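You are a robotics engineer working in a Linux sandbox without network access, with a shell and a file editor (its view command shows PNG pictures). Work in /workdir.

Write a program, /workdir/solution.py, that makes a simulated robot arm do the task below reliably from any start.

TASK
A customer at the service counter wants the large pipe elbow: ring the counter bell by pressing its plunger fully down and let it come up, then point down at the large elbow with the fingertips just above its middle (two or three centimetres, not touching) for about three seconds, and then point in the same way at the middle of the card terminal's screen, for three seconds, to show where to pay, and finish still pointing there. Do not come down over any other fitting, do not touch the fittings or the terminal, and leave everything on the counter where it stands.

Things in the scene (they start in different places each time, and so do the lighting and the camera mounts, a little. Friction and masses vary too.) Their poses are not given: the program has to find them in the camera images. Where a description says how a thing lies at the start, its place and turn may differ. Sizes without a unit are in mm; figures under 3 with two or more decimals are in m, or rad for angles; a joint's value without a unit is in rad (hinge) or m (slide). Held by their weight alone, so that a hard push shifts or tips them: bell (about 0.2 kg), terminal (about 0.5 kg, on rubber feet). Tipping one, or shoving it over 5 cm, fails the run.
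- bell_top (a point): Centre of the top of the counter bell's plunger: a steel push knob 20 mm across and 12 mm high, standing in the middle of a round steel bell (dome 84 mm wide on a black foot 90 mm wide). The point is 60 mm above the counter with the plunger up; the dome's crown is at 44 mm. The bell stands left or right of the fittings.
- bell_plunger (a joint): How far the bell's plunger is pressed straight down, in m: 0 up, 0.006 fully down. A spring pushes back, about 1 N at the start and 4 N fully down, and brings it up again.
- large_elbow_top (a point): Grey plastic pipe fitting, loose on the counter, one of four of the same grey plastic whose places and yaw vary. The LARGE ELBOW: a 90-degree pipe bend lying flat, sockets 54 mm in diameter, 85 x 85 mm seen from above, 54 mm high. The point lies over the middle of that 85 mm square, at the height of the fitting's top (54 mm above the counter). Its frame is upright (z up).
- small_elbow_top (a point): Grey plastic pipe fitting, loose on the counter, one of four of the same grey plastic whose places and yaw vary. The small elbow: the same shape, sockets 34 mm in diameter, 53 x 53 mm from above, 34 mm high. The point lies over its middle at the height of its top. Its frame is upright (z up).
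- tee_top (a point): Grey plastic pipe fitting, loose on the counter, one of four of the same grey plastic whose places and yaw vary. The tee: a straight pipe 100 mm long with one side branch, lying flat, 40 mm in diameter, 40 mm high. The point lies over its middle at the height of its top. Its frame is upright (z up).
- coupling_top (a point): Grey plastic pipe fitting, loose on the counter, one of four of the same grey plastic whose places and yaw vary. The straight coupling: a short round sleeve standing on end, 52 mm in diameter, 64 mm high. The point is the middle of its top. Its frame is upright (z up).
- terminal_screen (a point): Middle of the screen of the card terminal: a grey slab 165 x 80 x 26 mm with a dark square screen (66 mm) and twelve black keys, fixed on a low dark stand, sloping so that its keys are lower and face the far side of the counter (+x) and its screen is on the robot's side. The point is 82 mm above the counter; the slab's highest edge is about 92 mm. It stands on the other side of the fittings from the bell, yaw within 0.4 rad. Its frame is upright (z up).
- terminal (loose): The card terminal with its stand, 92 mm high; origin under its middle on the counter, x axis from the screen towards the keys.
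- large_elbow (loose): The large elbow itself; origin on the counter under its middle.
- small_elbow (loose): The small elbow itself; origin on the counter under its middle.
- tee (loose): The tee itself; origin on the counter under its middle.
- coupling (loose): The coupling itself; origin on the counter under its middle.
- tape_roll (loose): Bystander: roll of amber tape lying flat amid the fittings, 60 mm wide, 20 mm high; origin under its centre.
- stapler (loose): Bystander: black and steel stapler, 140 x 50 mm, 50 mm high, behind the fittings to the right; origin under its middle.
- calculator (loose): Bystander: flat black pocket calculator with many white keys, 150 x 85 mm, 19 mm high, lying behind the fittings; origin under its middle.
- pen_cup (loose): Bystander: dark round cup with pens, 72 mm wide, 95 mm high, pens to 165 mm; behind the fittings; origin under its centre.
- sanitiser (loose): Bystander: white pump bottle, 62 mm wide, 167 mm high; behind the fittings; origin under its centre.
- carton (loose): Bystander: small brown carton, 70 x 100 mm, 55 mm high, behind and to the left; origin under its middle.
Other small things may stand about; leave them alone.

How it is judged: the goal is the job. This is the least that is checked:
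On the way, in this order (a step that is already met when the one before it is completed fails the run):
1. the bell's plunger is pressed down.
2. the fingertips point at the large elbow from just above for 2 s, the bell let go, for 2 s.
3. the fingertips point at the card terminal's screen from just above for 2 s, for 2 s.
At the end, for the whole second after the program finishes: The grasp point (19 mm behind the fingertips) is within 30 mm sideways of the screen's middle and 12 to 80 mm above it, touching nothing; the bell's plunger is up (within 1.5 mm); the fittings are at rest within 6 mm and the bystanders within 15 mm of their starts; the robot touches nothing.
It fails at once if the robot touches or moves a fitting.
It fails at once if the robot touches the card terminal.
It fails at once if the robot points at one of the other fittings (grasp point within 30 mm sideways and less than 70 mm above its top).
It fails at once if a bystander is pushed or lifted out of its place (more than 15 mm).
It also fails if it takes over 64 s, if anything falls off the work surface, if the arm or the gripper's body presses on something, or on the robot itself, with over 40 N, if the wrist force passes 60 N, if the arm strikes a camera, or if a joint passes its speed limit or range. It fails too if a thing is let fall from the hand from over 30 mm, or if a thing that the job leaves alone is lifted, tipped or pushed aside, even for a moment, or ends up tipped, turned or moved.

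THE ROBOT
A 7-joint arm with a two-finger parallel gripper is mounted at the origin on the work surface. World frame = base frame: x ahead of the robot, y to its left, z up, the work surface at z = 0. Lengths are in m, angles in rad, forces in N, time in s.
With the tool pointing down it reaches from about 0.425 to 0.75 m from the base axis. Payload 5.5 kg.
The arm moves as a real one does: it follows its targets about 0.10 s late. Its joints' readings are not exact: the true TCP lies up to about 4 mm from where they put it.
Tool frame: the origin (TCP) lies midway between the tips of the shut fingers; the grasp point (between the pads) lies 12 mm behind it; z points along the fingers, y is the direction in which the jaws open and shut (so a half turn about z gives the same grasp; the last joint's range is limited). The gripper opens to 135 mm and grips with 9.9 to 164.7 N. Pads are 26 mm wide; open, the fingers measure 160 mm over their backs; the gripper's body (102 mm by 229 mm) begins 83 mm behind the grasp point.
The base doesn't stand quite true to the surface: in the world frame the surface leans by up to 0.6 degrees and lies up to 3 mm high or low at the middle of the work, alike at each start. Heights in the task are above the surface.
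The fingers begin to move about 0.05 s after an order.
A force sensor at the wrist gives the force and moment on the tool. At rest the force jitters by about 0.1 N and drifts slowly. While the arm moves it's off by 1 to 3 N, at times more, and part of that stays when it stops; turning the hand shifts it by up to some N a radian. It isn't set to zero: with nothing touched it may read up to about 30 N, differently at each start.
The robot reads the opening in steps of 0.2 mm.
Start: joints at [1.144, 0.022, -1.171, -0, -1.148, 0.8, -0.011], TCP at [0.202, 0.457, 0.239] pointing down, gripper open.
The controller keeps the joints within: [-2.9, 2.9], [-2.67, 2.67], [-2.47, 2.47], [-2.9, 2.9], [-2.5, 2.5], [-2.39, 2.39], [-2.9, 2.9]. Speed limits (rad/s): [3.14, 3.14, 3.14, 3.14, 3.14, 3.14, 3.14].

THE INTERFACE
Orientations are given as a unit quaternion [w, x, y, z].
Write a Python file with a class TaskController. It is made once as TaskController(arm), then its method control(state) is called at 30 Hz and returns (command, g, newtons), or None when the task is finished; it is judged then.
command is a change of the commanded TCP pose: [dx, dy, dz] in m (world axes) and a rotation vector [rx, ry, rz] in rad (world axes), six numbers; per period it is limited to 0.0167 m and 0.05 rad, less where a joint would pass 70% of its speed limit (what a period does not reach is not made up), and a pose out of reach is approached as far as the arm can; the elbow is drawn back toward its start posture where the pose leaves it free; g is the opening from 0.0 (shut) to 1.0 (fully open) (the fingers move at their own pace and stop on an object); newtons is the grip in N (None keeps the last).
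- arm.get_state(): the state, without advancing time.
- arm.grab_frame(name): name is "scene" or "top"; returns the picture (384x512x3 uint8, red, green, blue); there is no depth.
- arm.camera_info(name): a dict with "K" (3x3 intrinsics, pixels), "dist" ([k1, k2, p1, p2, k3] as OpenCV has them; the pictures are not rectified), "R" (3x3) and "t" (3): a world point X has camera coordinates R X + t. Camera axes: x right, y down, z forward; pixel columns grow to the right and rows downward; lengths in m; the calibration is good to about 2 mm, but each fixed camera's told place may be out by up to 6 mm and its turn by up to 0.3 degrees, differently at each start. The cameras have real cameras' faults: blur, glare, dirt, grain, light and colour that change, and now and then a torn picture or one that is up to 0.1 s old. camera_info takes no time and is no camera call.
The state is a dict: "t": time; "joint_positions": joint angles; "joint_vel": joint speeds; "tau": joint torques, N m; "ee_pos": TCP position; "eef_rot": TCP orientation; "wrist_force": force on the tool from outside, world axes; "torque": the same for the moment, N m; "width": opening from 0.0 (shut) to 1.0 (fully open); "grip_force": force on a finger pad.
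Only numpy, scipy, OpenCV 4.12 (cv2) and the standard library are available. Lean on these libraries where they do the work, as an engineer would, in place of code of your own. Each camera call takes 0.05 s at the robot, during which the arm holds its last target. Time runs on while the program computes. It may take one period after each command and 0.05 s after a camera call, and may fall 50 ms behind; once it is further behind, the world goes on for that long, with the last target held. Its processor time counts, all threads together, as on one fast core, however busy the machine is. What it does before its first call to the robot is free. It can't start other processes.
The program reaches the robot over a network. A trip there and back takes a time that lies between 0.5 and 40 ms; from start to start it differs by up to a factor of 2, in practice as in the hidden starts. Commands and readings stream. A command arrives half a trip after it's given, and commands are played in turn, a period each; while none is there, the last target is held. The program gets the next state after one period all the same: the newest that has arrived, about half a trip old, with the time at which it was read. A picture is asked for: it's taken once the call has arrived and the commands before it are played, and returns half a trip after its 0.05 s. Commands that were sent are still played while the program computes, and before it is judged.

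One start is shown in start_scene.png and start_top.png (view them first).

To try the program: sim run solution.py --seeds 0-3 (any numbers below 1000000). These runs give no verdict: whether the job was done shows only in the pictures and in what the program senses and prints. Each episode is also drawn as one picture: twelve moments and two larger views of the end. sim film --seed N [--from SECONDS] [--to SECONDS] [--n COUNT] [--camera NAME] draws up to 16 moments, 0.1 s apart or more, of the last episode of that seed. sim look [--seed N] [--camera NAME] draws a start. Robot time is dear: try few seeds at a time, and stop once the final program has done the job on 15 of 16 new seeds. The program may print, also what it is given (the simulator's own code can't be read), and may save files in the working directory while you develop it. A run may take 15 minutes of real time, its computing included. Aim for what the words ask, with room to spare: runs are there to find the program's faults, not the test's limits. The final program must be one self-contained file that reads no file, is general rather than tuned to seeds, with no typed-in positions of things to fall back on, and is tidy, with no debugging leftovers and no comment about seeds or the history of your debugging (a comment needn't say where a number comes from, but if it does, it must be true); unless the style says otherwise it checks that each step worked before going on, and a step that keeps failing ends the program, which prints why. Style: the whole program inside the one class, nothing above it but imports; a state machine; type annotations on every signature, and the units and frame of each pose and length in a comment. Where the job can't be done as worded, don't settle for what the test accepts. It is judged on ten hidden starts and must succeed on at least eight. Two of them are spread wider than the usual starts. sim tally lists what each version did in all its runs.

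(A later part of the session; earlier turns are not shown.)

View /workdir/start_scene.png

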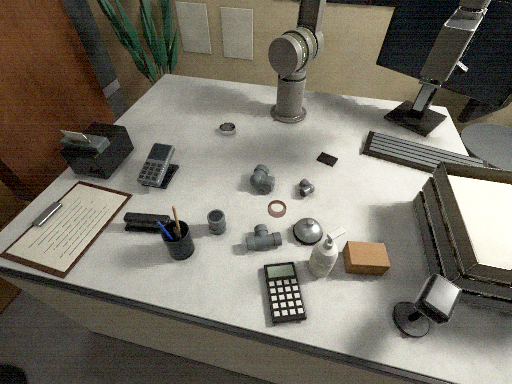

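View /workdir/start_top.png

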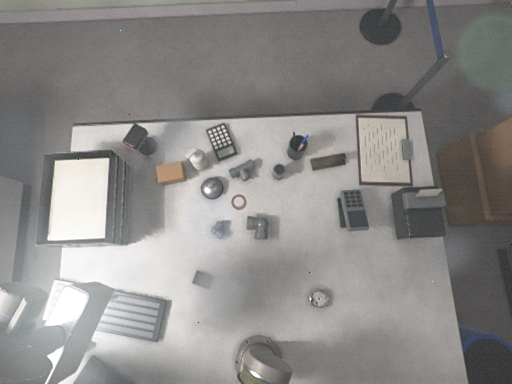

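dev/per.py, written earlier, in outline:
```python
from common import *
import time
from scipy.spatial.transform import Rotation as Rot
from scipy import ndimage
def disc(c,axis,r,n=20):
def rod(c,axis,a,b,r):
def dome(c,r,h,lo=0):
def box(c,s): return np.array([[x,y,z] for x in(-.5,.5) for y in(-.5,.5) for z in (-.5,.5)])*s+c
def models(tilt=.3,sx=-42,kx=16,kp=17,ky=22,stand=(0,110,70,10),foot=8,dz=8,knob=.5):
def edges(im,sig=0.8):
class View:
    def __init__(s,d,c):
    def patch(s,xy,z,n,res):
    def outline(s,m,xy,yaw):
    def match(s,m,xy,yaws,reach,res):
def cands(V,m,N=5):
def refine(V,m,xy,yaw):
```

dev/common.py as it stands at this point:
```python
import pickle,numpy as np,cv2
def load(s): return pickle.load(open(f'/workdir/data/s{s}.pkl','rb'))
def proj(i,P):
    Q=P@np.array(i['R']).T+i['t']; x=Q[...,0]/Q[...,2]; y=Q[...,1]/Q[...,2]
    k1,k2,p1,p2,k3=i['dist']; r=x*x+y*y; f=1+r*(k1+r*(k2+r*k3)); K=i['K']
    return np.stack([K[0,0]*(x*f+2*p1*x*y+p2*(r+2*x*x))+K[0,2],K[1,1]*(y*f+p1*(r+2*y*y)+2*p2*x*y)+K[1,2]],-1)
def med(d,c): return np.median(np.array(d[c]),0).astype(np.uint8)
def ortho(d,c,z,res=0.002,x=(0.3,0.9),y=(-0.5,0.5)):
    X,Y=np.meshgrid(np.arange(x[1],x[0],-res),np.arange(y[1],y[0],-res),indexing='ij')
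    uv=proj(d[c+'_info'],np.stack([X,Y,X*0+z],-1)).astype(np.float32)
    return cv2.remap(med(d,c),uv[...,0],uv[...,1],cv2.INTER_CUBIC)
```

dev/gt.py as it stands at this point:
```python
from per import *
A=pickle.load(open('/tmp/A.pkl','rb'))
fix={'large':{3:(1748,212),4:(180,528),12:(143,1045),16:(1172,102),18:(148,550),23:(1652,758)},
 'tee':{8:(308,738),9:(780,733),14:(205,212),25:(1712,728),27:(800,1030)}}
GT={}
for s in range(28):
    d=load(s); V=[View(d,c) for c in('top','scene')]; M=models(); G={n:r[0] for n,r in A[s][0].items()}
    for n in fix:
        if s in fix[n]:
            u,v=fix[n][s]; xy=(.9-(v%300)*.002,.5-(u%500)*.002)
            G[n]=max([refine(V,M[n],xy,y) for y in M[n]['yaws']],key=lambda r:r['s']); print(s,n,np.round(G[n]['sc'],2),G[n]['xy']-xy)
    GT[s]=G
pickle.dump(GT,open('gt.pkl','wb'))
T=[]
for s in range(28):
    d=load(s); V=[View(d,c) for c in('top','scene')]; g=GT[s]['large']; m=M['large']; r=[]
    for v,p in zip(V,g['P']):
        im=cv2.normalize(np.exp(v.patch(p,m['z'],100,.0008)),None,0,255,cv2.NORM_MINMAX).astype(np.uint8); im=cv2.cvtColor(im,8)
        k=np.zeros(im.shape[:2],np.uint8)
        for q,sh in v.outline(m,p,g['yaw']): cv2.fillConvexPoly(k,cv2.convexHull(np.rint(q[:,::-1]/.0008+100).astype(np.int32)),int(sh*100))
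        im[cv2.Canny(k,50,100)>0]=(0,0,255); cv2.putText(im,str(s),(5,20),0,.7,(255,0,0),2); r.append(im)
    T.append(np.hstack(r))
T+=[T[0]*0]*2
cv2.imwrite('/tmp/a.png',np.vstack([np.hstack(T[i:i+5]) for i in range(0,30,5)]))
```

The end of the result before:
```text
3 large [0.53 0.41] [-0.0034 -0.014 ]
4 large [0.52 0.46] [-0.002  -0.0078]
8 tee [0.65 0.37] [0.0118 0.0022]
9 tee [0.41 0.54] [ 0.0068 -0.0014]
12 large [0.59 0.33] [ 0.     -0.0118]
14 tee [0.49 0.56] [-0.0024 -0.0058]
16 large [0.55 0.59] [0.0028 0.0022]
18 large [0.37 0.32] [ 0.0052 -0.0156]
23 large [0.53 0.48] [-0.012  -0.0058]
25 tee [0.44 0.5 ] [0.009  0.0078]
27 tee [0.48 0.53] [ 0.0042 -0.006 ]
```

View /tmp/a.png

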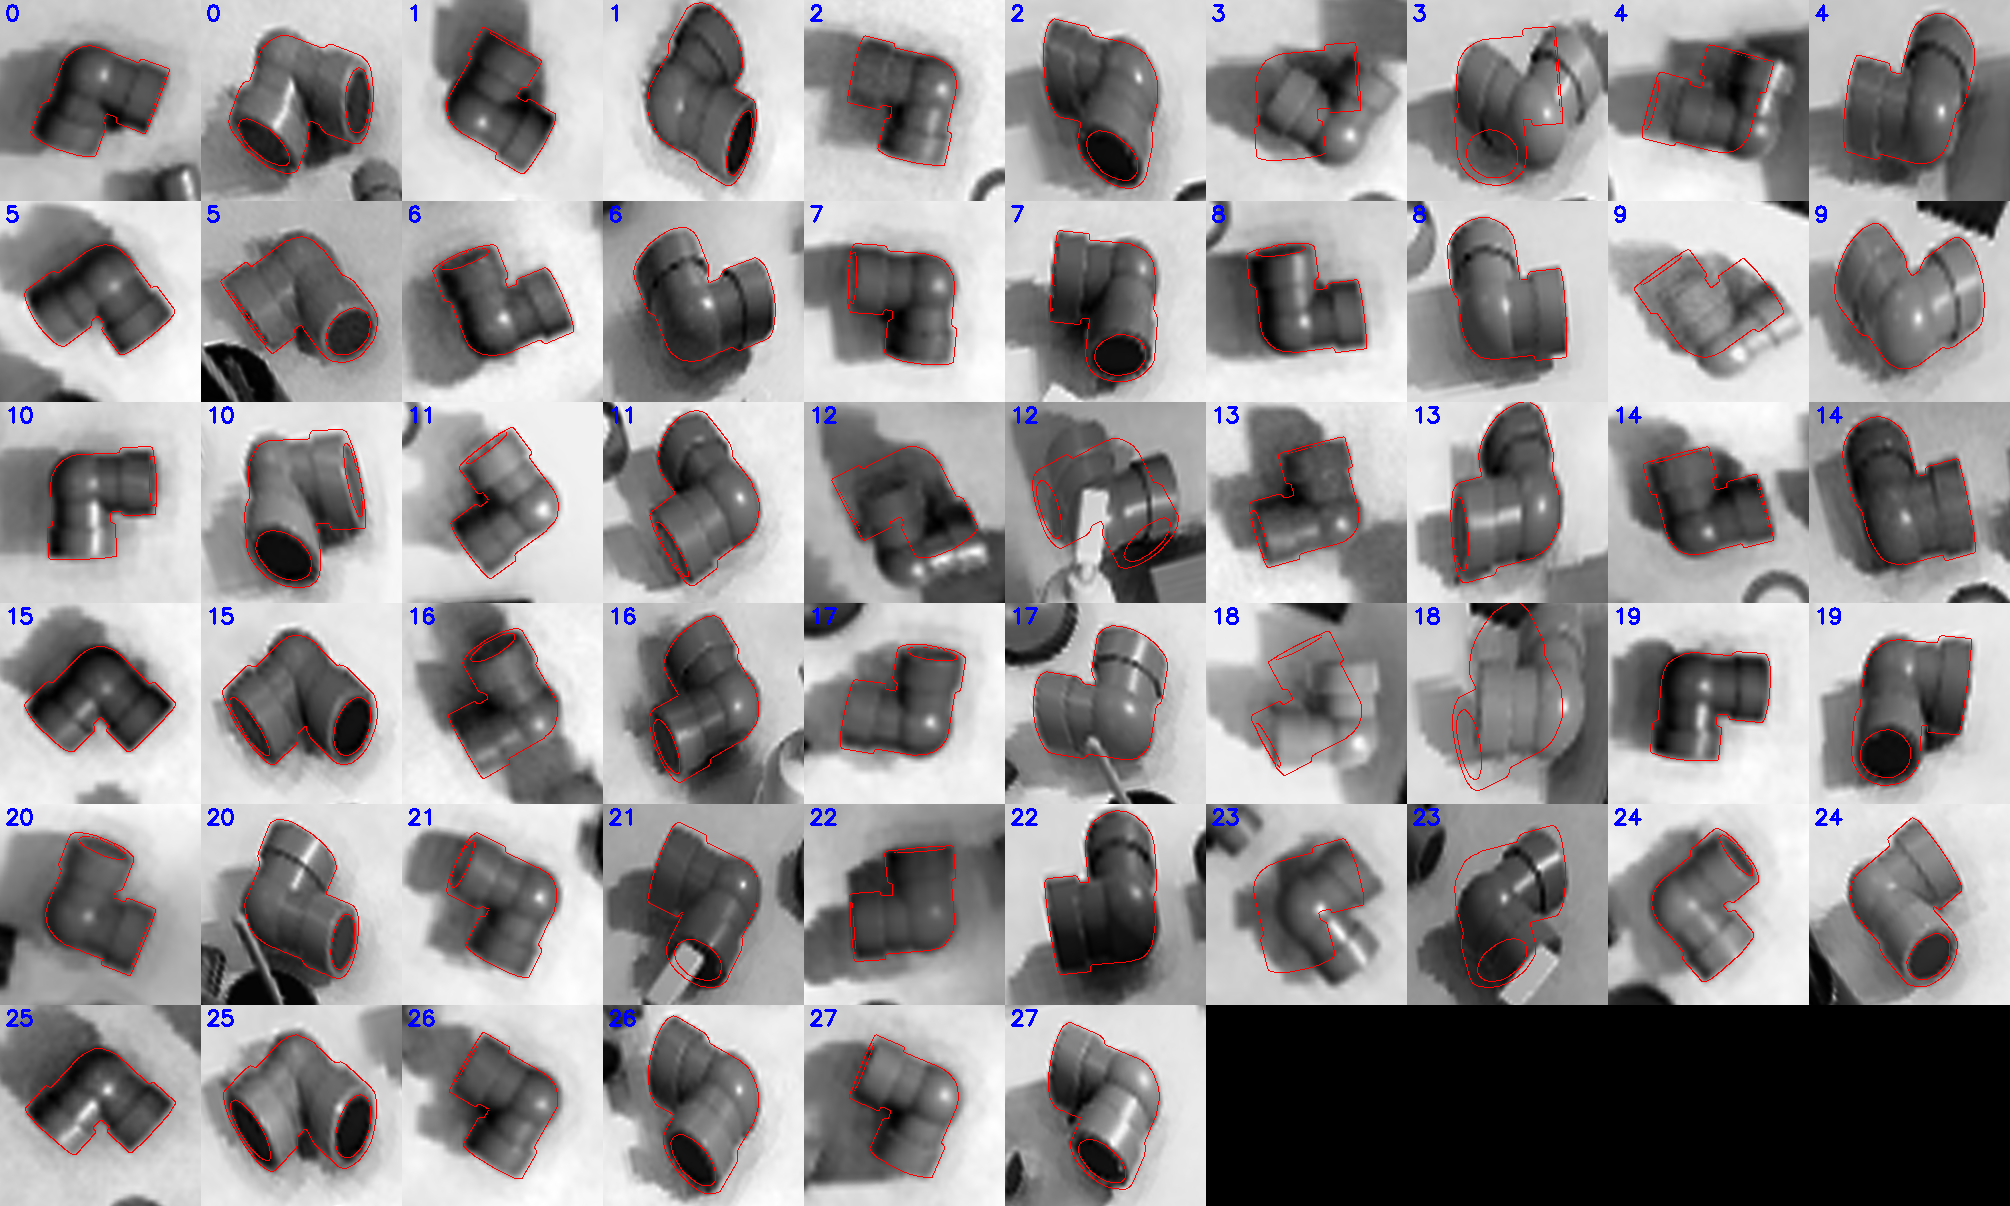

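```bash
cd /workdir/dev; python3 - <<'E'
from per import *
np.set_printoptions(precision=1,suppress=True,linewidth=200)
GT=pickle.load(open('gt.pkl','rb'))
names=['coupling','bell','terminal','large','tee','cup']
D=np.array([[1000*(GT[s][n]['P'][1]-GT[s][n]['P'][0]) for n in names] for s in GT])
for s in GT: print(s,*D[s])
print(np.median(D,0)); print(np.median(D-D[:,:1],0))
for k,n in enumerate(names):
    X=np.array([[1,GT[s][n]['xy'][0]-.55,GT[s][n]['xy'][1]] for s in GT]); print(n,np.linalg.lstsq(X,D[:,k],rcond=None)[0].T, X.min(0)*1000,X.max(0)*1000)
E
```

```text
0 [-14.8  -2. ] [-22.    0.4] [-16.4  -7.6] [-13.6  -2.4] [-15.2  15.6] [-6.8 -3.2]
1 [12.  -7.6] [ 4.4 -9.2] [ 7.6 -8.4] [10.4 -9.2] [11.2 -7.2] [13.6 -7.2]
2 [-6.4  3.6] [-6.   6.4] [-12.8   3.2] [-5.2  6. ] [-5.6  5.6] [-4.   4.4]
3 [0.4 4.8] [-3.6  2.8] [-2.   3.2] [6.8 5.6] [3.6 6. ] [3.6 6.4]
4 [-3.6 -1.6] [-2.4 -5.6] [-9.2  2.4] [-2.4 18. ] [ 0.  -1.2] [4.8 0. ]
5 [ 1.6 -0.4] [-3.6 -1.2] [ 0.8 -6. ] [ 4.4 -4. ] [-1.2 -3.2] [ 7.6 -0.8]
6 [3.6 2. ] [0.8 0.8] [18.8  0.4] [2.4 2. ] [5.2 2. ] [8.8 4. ]
7 [-1.6  2.8] [-8.4  6.8] [-6.4  0.8] [-2.4  4. ] [-2.8  5.2] [1.6 3.6]
8 [6. 2.] [2.8 1.2] [2.4 0.4] [7.6 2. ] [5.2 5.2] [9.2 3.2]
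9 [-10.    0.8] [-16.8   0.4] [-10.   0.] [ 5.6 16.8] [-8.  -1.2] [-5.6  3.2]
10 [2.8 4.4] [0.8 4. ] [-3.2  4.4] [2.  4.8] [1.2 6.4] [6.4 6. ]
11 [ 4.8 -3.2] [ 0.4 -2.8] [ 1.6 -5.6] [ 3.6 -1.6] [ 4.  -4.4] [ 8.8 -1.6]
12 [ 6. -2.] [ 2.4 -1.6] [ 1.6 -0.4] [33.6  5.2] [6. 0.] [ 7.2 -0.4]
13 [-6.8 -1.2] [-10.   -1.6] [-20.8  18.4] [-5.2 -1.6] [-6.  -2.4] [-4.8 -0.4]
14 [ 3.6 -1.6] [ 0.4 -1.2] [-1.6 -0.8] [ 2.8 -0.4] [18.4  6. ] [ 5.6 -1.2]
15 [ 2.  -1.6] [-2.  -0.8] [-2.4 -1.2] [ 2.4 -1.2] [ 0.8 -2.4] [ 4.8 -2.8]
16 [12.4 12. ] [6.4 9.2] [ 8.4 13.2] [11.2 10. ] [11.2 10.8] [13.2 13.6]
17 [10.  -6.4] [ 9.6 -5.6] [ 6.  -5.2] [12.8 -5.2] [ 8.  16.8] [16.4 -4.4]
18 [6.4 2.4] [2.4 2. ] [2.8 0.8] [23.2 -2.4] [5.6 0.8] [8. 2.]
19 [-10.8  -4. ] [-14.   -1.2] [-10.8  -8.8] [-8.8 -4.8] [-6.8 -4.4] [-3.6 -4.4]
20 [1.2 6.4] [-2.4  3.2] [-2.8  1.6] [0.4 2.4] [2.4 0.8] [3.6 1.6]
21 [-11.2  -6. ] [-14.  -6.] [-9.2 -8.4] [-13.2  -5.6] [-9.6 -4. ] [-5.2 -5.6]
22 [-2.   5.2] [-6.  6.] [-7.2  4.4] [-4.  6.] [-3.6  6. ] [1.2 8.4]
23 [-2.   6.4] [-9.6  7.6] [-6.  4.] [-9.6 22. ] [-3.2  8.8] [0.  9.6]
24 [ 5.6 -7.6] [ 3.6 -6.4] [ 1.6 -4.4] [ 8.4 -6. ] [ 5.6 -4. ] [ 8.8 -6. ]
25 [ 5.6 -0.8] [ 0.4 -3.2] [2. 0.] [ 3.6 -2. ] [15.6  9.2] [ 9.2 -2.8]
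26 [13.2  5.6] [4.  2.4] [9.6 1.6] [10.8  6. ] [12.4  4.8] [16.4  6.8]
27 [1.2 6.8] [0.  7.6] [-2.4  4.8] [2.8 8. ] [ 5.2 21.6] [3.2 8. ]
[[ 1.8  0.2]
 [-1.   0.4]
 [-2.2  0.4]
 [ 2.8  2. ]
 [ 3.   3.4]
 [ 5.2  0.8]]
[[ 0.   0. ]
 [-3.8 -0.2]
 [-4.  -1.2]
 [ 0.8  0.4]
 [-0.2  1. ]
 [ 3.2  1.2]]
coupling [[  1.1  -6.4 -38.1]
 [  0.7  -6.4 -12.7]] [1000.  -152.2 -137.2] [1000.   131.   143.8]
bell [[ -3.3  -1.8  -9.8]
 [ -0.8 -17.2   1.1]] [1000.  -187.2 -426.4] [1000.    61.   420.6]
terminal [[-0.9 10.2  1.3]
 [ 2.4 17.6  6. ]] [1000. -224. -447.] [1000.   -19.8  390.6]
large [[ 3.2 15.3  5.9]
 [ 1.9 -8.5 16.9]] [1000.  -164.2 -174.8] [1000.   148.8  206. ]
tee [[  2.6 -22.6   5.5]
 [  3.4  12.5  13.9]] [1000.  -157.2 -128. ] [1000.   114.2  116.4]
cup [[ 12.3 -10.1  34.2]
 [  4.8  -0.7  20.4]] [1000.   165.2 -211.8] [1000.   271.4  -95. ]
```

```bash
cd /workdir/dev; cat > per2.py <<'E'
from common import *
from per import disc,rod,dome,box,Rot,ndimage,time
import sys
def models(tilt=.3,sx=-42,kx=16,kp=17,ky=22,stand=(0,110,70,10),foot=8,dz=8):
    M={}; O=np.zeros(3); E=np.eye(3)
    def leg(c,a,sg,l0,l1,r0,r1,b):
        e=E[a]*sg
        return [(rod(c,a,0,sg*l0,r0),1,None),(rod(c,a,sg*l0,sg*l1,r1),1.3,None),(disc(c+l1*e,a,b),2.3,e)]
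    for n,k in(('large',1),('small',.625)):
        c=np.array([-15.5,-15.5,27]); P=[(dome(c,23,23,-np.pi/2),1,None)]
        for a in(0,1): P+=leg(c,a,1,34,58,23,27,20)
        M[n]=dict(parts=[(p*k,s,f) for p,s,f in P],z=27*k,yaws=np.arange(24)*np.pi/12,sort=1)
    c=np.array([0,-15.,20]); P=[]
    for a,s in((0,1),(0,-1),(1,1)): P+=leg(c,a,s,31,50,17,20,15)
    M['tee']=dict(parts=P,z=20,yaws=np.arange(24)*np.pi/12,sort=1)
    M['coupling']=dict(parts=[(rod(O,2,0,64,24),1,None),(rod(O,2,28,36,26),1,None),(disc([0,0,64],2,19),1.9,None)],z=40,yaws=np.zeros(1))
    M['bell']=dict(parts=[(rod(O,2,0,foot,45),2,None),(dome([0,0,dz],42,44-dz),1,None),(rod(O,2,48,60,10),.8,None)],z=20,yaws=np.zeros(1))
    R=Rot.from_rotvec([0,tilt,0]); T=lambda p:R.apply(p-[sx,0,0])+[0,0,82]
    P=[(box([stand[0]+38,0,stand[3]/2],stand[1:]),2,None),(T(box([0,0,-13],[165,80,26])),1,None),(T(box([sx,0,0],[66,66,0])),1.6,None)]
    P+=[(T(box([kx+kp*i,ky*j,1],[11,16,2])),1.8,None) for i in range(4) for j in(-1,0,1)]
    M['terminal']=dict(parts=P,z=70,yaws=np.linspace(-.5,.5,9))
    M['cup']=dict(parts=[(rod(O,2,0,95,36),1.5,None),(disc([0,0,95],2,32),2,None)],z=50,yaws=np.zeros(1))
    for m in M.values():
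        m['parts']=[(p/1000,s,f) for p,s,f in m['parts']]; m['z']/=1000
    return M
O=dict(ws=.4,eps=.004,loc=.3,si=.0015,st=.002,res=.003,teps=.03,col=0)
def feat(im,sig,res,eps,loc):
    im=cv2.GaussianBlur(im,(0,0),sig/res); k=.001/res/8; gx,gy=cv2.Sobel(im,-1,1,0,scale=k),cv2.Sobel(im,-1,0,1,scale=k)
    e=gx*gx+gy*gy; n=e+eps**2+1e-12
    if loc: n=n+loc*cv2.GaussianBlur(e,(0,0),.008/res)
    w=np.sqrt(O['ws']/n); v=np.sqrt((1-O['ws'])/n/(e+1e-12))
    return cv2.merge([gx*w,gy*w,(gx*gx-gy*gy)*v,2*gx*gy*v])
class View:
    def __init__(s,d,c,shift=(0,0)):
        s.i=d[c+'_info']; s.C=-np.array(s.i['R']).T@s.i['t']; s.shift=np.array(shift)
        g=np.sort(np.array(d[c],np.float32).mean(3),0)[1:-1].mean(0); s.L=np.log(g+10)
    def patch(s,xy,z,n,res):
        xy=xy+s.shift
        a=np.arange(-n,n+1)*res; X,Y=np.meshgrid(xy[0]+a,xy[1]+a,indexing='ij')
        uv=proj(s.i,np.stack([X,Y,X*0+z],-1)).astype(np.float32)
        return cv2.remap(s.L,uv[...,0],uv[...,1],cv2.INTER_CUBIC,borderMode=cv2.BORDER_REPLICATE)
    def outline(s,m,xy,yaw):
        c,n=np.cos(yaw),np.sin(yaw); R=np.array([[c,-n,0],[n,c,0],[0,0,1]]); C=s.C-[*xy,0]; out=[]; key=[]
        for p,sh,f in m['parts']:
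            if f is not None and (R@f)@C<=0: continue
            p=p@R.T; out.append((C[:2]+(p[:,:2]-C[:2])*((C[2]-m['z'])/(C[2]-p[:,2:])),sh)); key.append(p.mean(0)@C)
        return [out[i] for i in np.argsort(key)] if m.get('sort') else out
    def match(s,m,xy,yaws,reach,res):
        outs=[s.outline(m,xy,y) for y in yaws]
        n=int(max(abs(p).max() for o in outs for p,_ in o)/res)+4; k=int(round(reach/res))
        G=feat(s.patch(xy,m['z'],n+k,res),O['si'],res,O['eps'],O['loc']); S=[]
        for o in outs:
            im=np.zeros((3*(2*n+1),)*2,np.uint8)
            for p,sh in o:
                cv2.fillConvexPoly(im,cv2.convexHull(np.rint(((p[:,::-1]/res+n)*3+1)*16).astype(np.int32)),int(sh*100),cv2.LINE_8,4)
            im=cv2.resize(im,(2*n+1,)*2,interpolation=cv2.INTER_AREA).astype(np.float32)*-.01
            T=feat(im,O['st'],res,O['teps'],0); T*=np.sqrt((T*T).sum(2))[...,None]
            S.append(cv2.matchTemplate(G,T,cv2.TM_CCORR)/np.sqrt((T*T).sum(2)).sum())
        return np.array(S)
GT=pickle.load(open('gt.pkl','rb'))
def full(a):
    s,n,o=a; O.update(o); cv2.setNumThreads(1)
    d=load(s); g=GT[s]; D=np.median([g[k]['P'][1]-g[k]['P'][0]+b for k,b in(('coupling',0),('bell',[.004,0]),('cup',[-.003,0]))],0)
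    V=[View(d,'top',-D/2),View(d,'scene',D/2)]; m=models()[n]; res=O['res']; out=[]; k=int(round(.096/res))
    for x in(.38,.56,.74):
        for y in np.arange(-1.5,2)*.18:
            S=sum(v.match(m,np.array((x,y)),m['yaws'],.096,res) for v in V)/2
            B=S.max(0); A=S.argmax(0)
            for i,j in np.argwhere(B==ndimage.maximum_filter(B,9)):
                out.append((B[i,j],x+(i-k)*res,y+(j-k)*res,m['yaws'][A[i,j]]))
    out=np.array(sorted(out,reverse=True)); r=np.linalg.norm(out[:,1:3]-g[n]['xy'],axis=1)
    return out[r<.04][0],out[r>=.04][0]
if __name__=='__main__':
    from multiprocessing import Pool
    base=dict(O); np.set_printoptions(precision=2,suppress=True,linewidth=220)
    with Pool(4) as p:
        for o in eval(sys.argv[1]):
            R=np.array(p.map(full,[(s,'large',{**base,**o}) for s in range(28)])); r=R[:,0,0]/R[:,1,0]
            print(o,'true min/med %.2f %.2f false max/med %.2f %.2f'%(R[:,0,0].min(),np.median(R[:,0,0]),R[:,1,0].max(),np.median(R[:,1,0])),'ratio',np.sort(r)[:6],np.argsort(r)[:6],'%.2f'%np.median(r),flush=True)
E
export OMP_NUM_THREADS=1 OPENBLAS_NUM_THREADS=1; time python3 per2.py "[{},dict(ws=0),dict(ws=.2),dict(ws=.7),dict(ws=1),dict(eps=.002),dict(eps=.008),dict(loc=0),dict(loc=1),dict(teps=.015),dict(teps=.06),dict(res=.002,si=.001,st=.0015),dict(res=.004)]"
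```

```text
{} true min/med 0.25 0.46 false max/med 0.38 0.31 ratio [0.73 0.88 1.04 1.25 1.29 1.31] [12 18  4  3 21 22] 1.47
{'ws': 0} true min/med 0.27 0.43 false max/med 0.34 0.30 ratio [0.84 1.17 1.21 1.24 1.27 1.28] [12  4  9 16 20 21] 1.43
{'ws': 0.2} true min/med 0.27 0.44 false max/med 0.35 0.29 ratio [0.79 1.15 1.22 1.31 1.36 1.37] [12 18  4  9 23 16] 1.48
{'ws': 0.7} true min/med 0.29 0.48 false max/med 0.44 0.36 ratio [0.66 0.88 0.88 1.01 1.13 1.16] [12  4 18  3 23 21] 1.34
{'ws': 1} true min/med 0.33 0.51 false max/med 0.50 0.41 ratio [0.66 0.9  0.9  0.96 1.05 1.06] [12 18  4  3 21 23] 1.21
{'eps': 0.002} true min/med 0.26 0.46 false max/med 0.38 0.32 ratio [0.73 0.87 1.04 1.25 1.29 1.29] [12 18  4  3 21 16] 1.45
{'eps': 0.008} true min/med 0.24 0.45 false max/med 0.37 0.31 ratio [0.72 0.87 1.04 1.27 1.29 1.29] [12 18  4  3 22 21] 1.46
{'loc': 0} true min/med 0.30 0.53 false max/med 0.47 0.40 ratio [0.69 0.85 0.91 1.14 1.17 1.18] [12 18  4  3 22 21] 1.36
{'loc': 1} true min/med 0.21 0.38 false max/med 0.30 0.25 ratio [0.75 0.89 1.1  1.31 1.34 1.36] [12 18  4  3 21 20] 1.52
{'teps': 0.015} true min/med 0.24 0.41 false max/med 0.36 0.29 ratio [0.69 0.87 1.03 1.17 1.23 1.24] [12 18  4  3 21 22] 1.40
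{'teps': 0.06} true min/med 0.29 0.51 false max/med 0.40 0.34 ratio [0.77 0.95 1.06 1.31 1.32 1.34] [12 18  4 21 23 16] 1.49
{'res': 0.002, 'si': 0.001, 'st': 0.0015} true min/med 0.27 0.44 false max/med 0.35 0.30 ratio [0.78 1.03 1.14 1.29 1.3  1.32] [12 18  4  9 21 11] 1.48
{'res': 0.004} true min/med 0.26 0.46 false max/med 0.40 0.33 ratio [0.71 0.85 1.07 1.18 1.2  1.21] [12 18  4  3 21 16] 1.43

real	3m11.758s
user	11m8.302s
sys	0m0.767s
```

```bash
cd /workdir/dev; cat > v.py <<'E'
from per2 import *
from multiprocessing import Pool
o=dict(ws=.15,loc=1,teps=.06,res=.002,si=.001,st=.0015); O.update(o)
S=[12,18,4,9,16,21,23,20]
R=Pool(4).map(full,[(s,'large',o) for s in S]); m=models()['large']; T=[]
for s,rr in zip(S,R):
    d=load(s); g=GT[s]; D=np.median([g[k]['P'][1]-g[k]['P'][0]+b for k,b in(('coupling',0),('bell',[.004,0]),('cup',[-.003,0]))],0); r=[]
    for q in rr:
      for c,sh in(('top',-D/2),('scene',D/2)):
        v=View(d,c,sh); v.L=np.mean(d[c],0).astype(np.float32)
        im=cv2.normalize(v.patch(q[1:3],m['z'],120,.0007),None,0,255,cv2.NORM_MINMAX).astype(np.uint8)[...,::-1].copy()
        k=np.zeros(im.shape[:2],np.uint8)
        for p,h in v.outline(m,q[1:3],q[3]): cv2.fillConvexPoly(k,cv2.convexHull(np.rint(p[:,::-1]/.0007+120).astype(np.int32)),int(h*100))
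        im[cv2.Canny(k,50,100)>0]=(0,0,255); cv2.putText(im,'%d %.2f'%(s,q[0]),(5,20),0,.7,(255,0,0),2); r.append(im)
    T.append(np.hstack(r))
cv2.imwrite('/tmp/a.png',np.vstack([np.hstack(T[i:i+2]) for i in range(0,8,2)]))
E
OMP_NUM_THREADS=1 OPENBLAS_NUM_THREADS=1 python3 v.py
```

View /tmp/a.png

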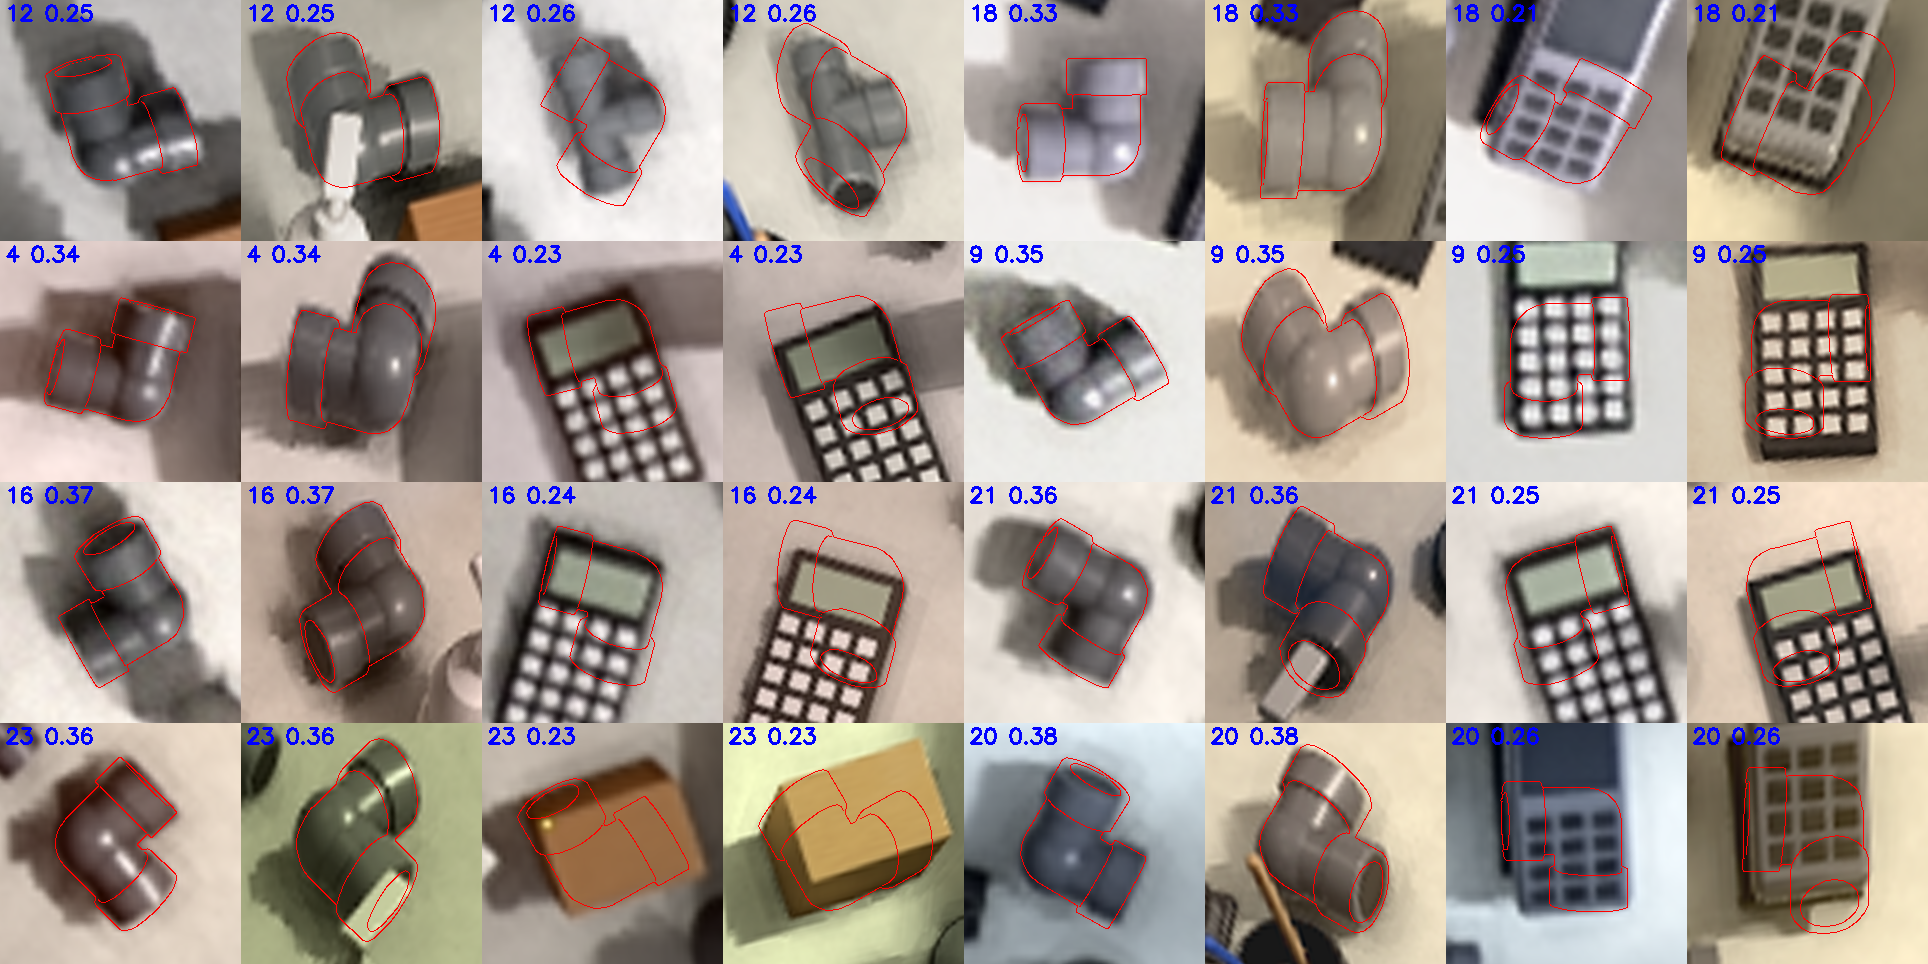

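```bash
cd /workdir/dev; cat > fit.py <<'E'
from per2 import *
from multiprocessing import Pool
from scipy.optimize import minimize
O.update(ws=.15,loc=1,teps=.06,res=.002,si=.001,st=.0015); cv2.setNumThreads(1)
VV={s:[View(load(s),c) for c in('top','scene')] for s in range(28)}
def one(a):
    s,n,kw=a; m=models(**kw)[n]; g=GT[s][n]; yaws=g['yaw']+(np.linspace(-.06,.06,5) if n=='terminal' else np.zeros(1))
    S=[v.match(m,g['xy'],yaws,.02,.002) for v in VV[s]]; a=sum(x.max((1,2)) for x in S).argmax(); P=[];sc=[]
    for x in S:
        u=cv2.resize(x[a],None,fx=5,fy=5,interpolation=cv2.INTER_CUBIC); P.append(np.array(np.unravel_index(u.argmax(),u.shape))*.4); sc.append(u.max())
    return [*sc,*(P[1]-P[0]-1000*(GT[s]['coupling']['P'][1]-GT[s]['coupling']['P'][0]))]
np.set_printoptions(precision=3,suppress=True)
with Pool(4) as p:
    def ev(n,kw): 
        R=np.array(p.map(one,[(s,n,kw) for s in range(28)])); return R[:,:2].mean(),np.median(R[:,2:],0)
    for n,kw,st in(('bell',dict(foot=8,dz=8),dict(foot=2,dz=2)),('terminal',dict(tilt=.3,sx=-42,kx=16,kp=17,ky=22),dict(tilt=.025,sx=1,kx=1,kp=.5,ky=.5))):
        b=ev(n,kw); print(n,b)
        for it in range(5):
            for k in kw:
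                for sg in(1,-1):
                    k2={**kw,k:kw[k]+sg*st[k]}; r=ev(n,k2)
                    if r[0]>b[0]: b,kw=r,k2;break
        print(kw,b)
    for stand in[(0,110,70,10),(0,120,80,10),(0,110,80,10),(0,120,70,10),(0,120,76,6),(0,120,76,14),(-6,110,76,10),(6,110,76,10),(6,120,76,10)]: print(stand,ev(n,{**kw,'stand':stand}))
E
OMP_NUM_THREADS=1 OPENBLAS_NUM_THREADS=1 python3 fit.py
python3 - <<'E'
from common import *
d=load(15); rows=[]
for z in(0,.1,.14,.18):
    r=[]
    for c in('top','scene'):
        im=ortho(d,c,z,.002,(.2,.95),(-.75,.8)); 
        for y in(.4,.5,.6,-.5,-.6): cv2.line(im,(int((.8-y)/.002),0),(int((.8-y)/.002),400),(255,0,0))
        r.append(im)
    rows.append(np.hstack(r))
cv2.imwrite('/tmp/a.png',np.vstack(rows)[...,::-1])
E
```

View /tmp/a.png

```text
bell (np.float64(0.6028935526098523), array([-3.4, -0.4]))
{'foot': 4, 'dz': 12} (np.float64(0.634797319237675), array([-2. ,  0.4]))
terminal (np.float64(0.46971589060766356), array([-4.4, -0.6]))
{'tilt': 0.27499999999999997, 'sx': -40, 'kx': 14, 'kp': 17.5, 'ky': 22} (np.float64(0.4959257846432073), array([-1.2, -0.4]))
(0, 110, 70, 10) (np.float64(0.4959257846432073), array([-1.2, -0.4]))
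(0, 120, 80, 10) (np.float64(0.5277708438890321), array([-1.6, -0.2]))
(0, 110, 80, 10) (np.float64(0.5274900033005646), array([-1.4, -0.2]))
(0, 120, 70, 10) (np.float64(0.4925187198179109), array([-1.4, -0.4]))
(0, 120, 76, 6) (np.float64(0.5115937760898045), array([-1.6, -0.4]))
(0, 120, 76, 14) (np.float64(0.5081780914749418), array([-1.6, -0.4]))
(-6, 110, 76, 10) (np.float64(0.511844630752291), array([-1.2, -0.2]))
(6, 110, 76, 10) (np.float64(0.4969688483646938), array([-1.6, -0.4]))
(6, 120, 76, 10) (np.float64(0.4884222469159535), array([-1.2, -0.4]))
```

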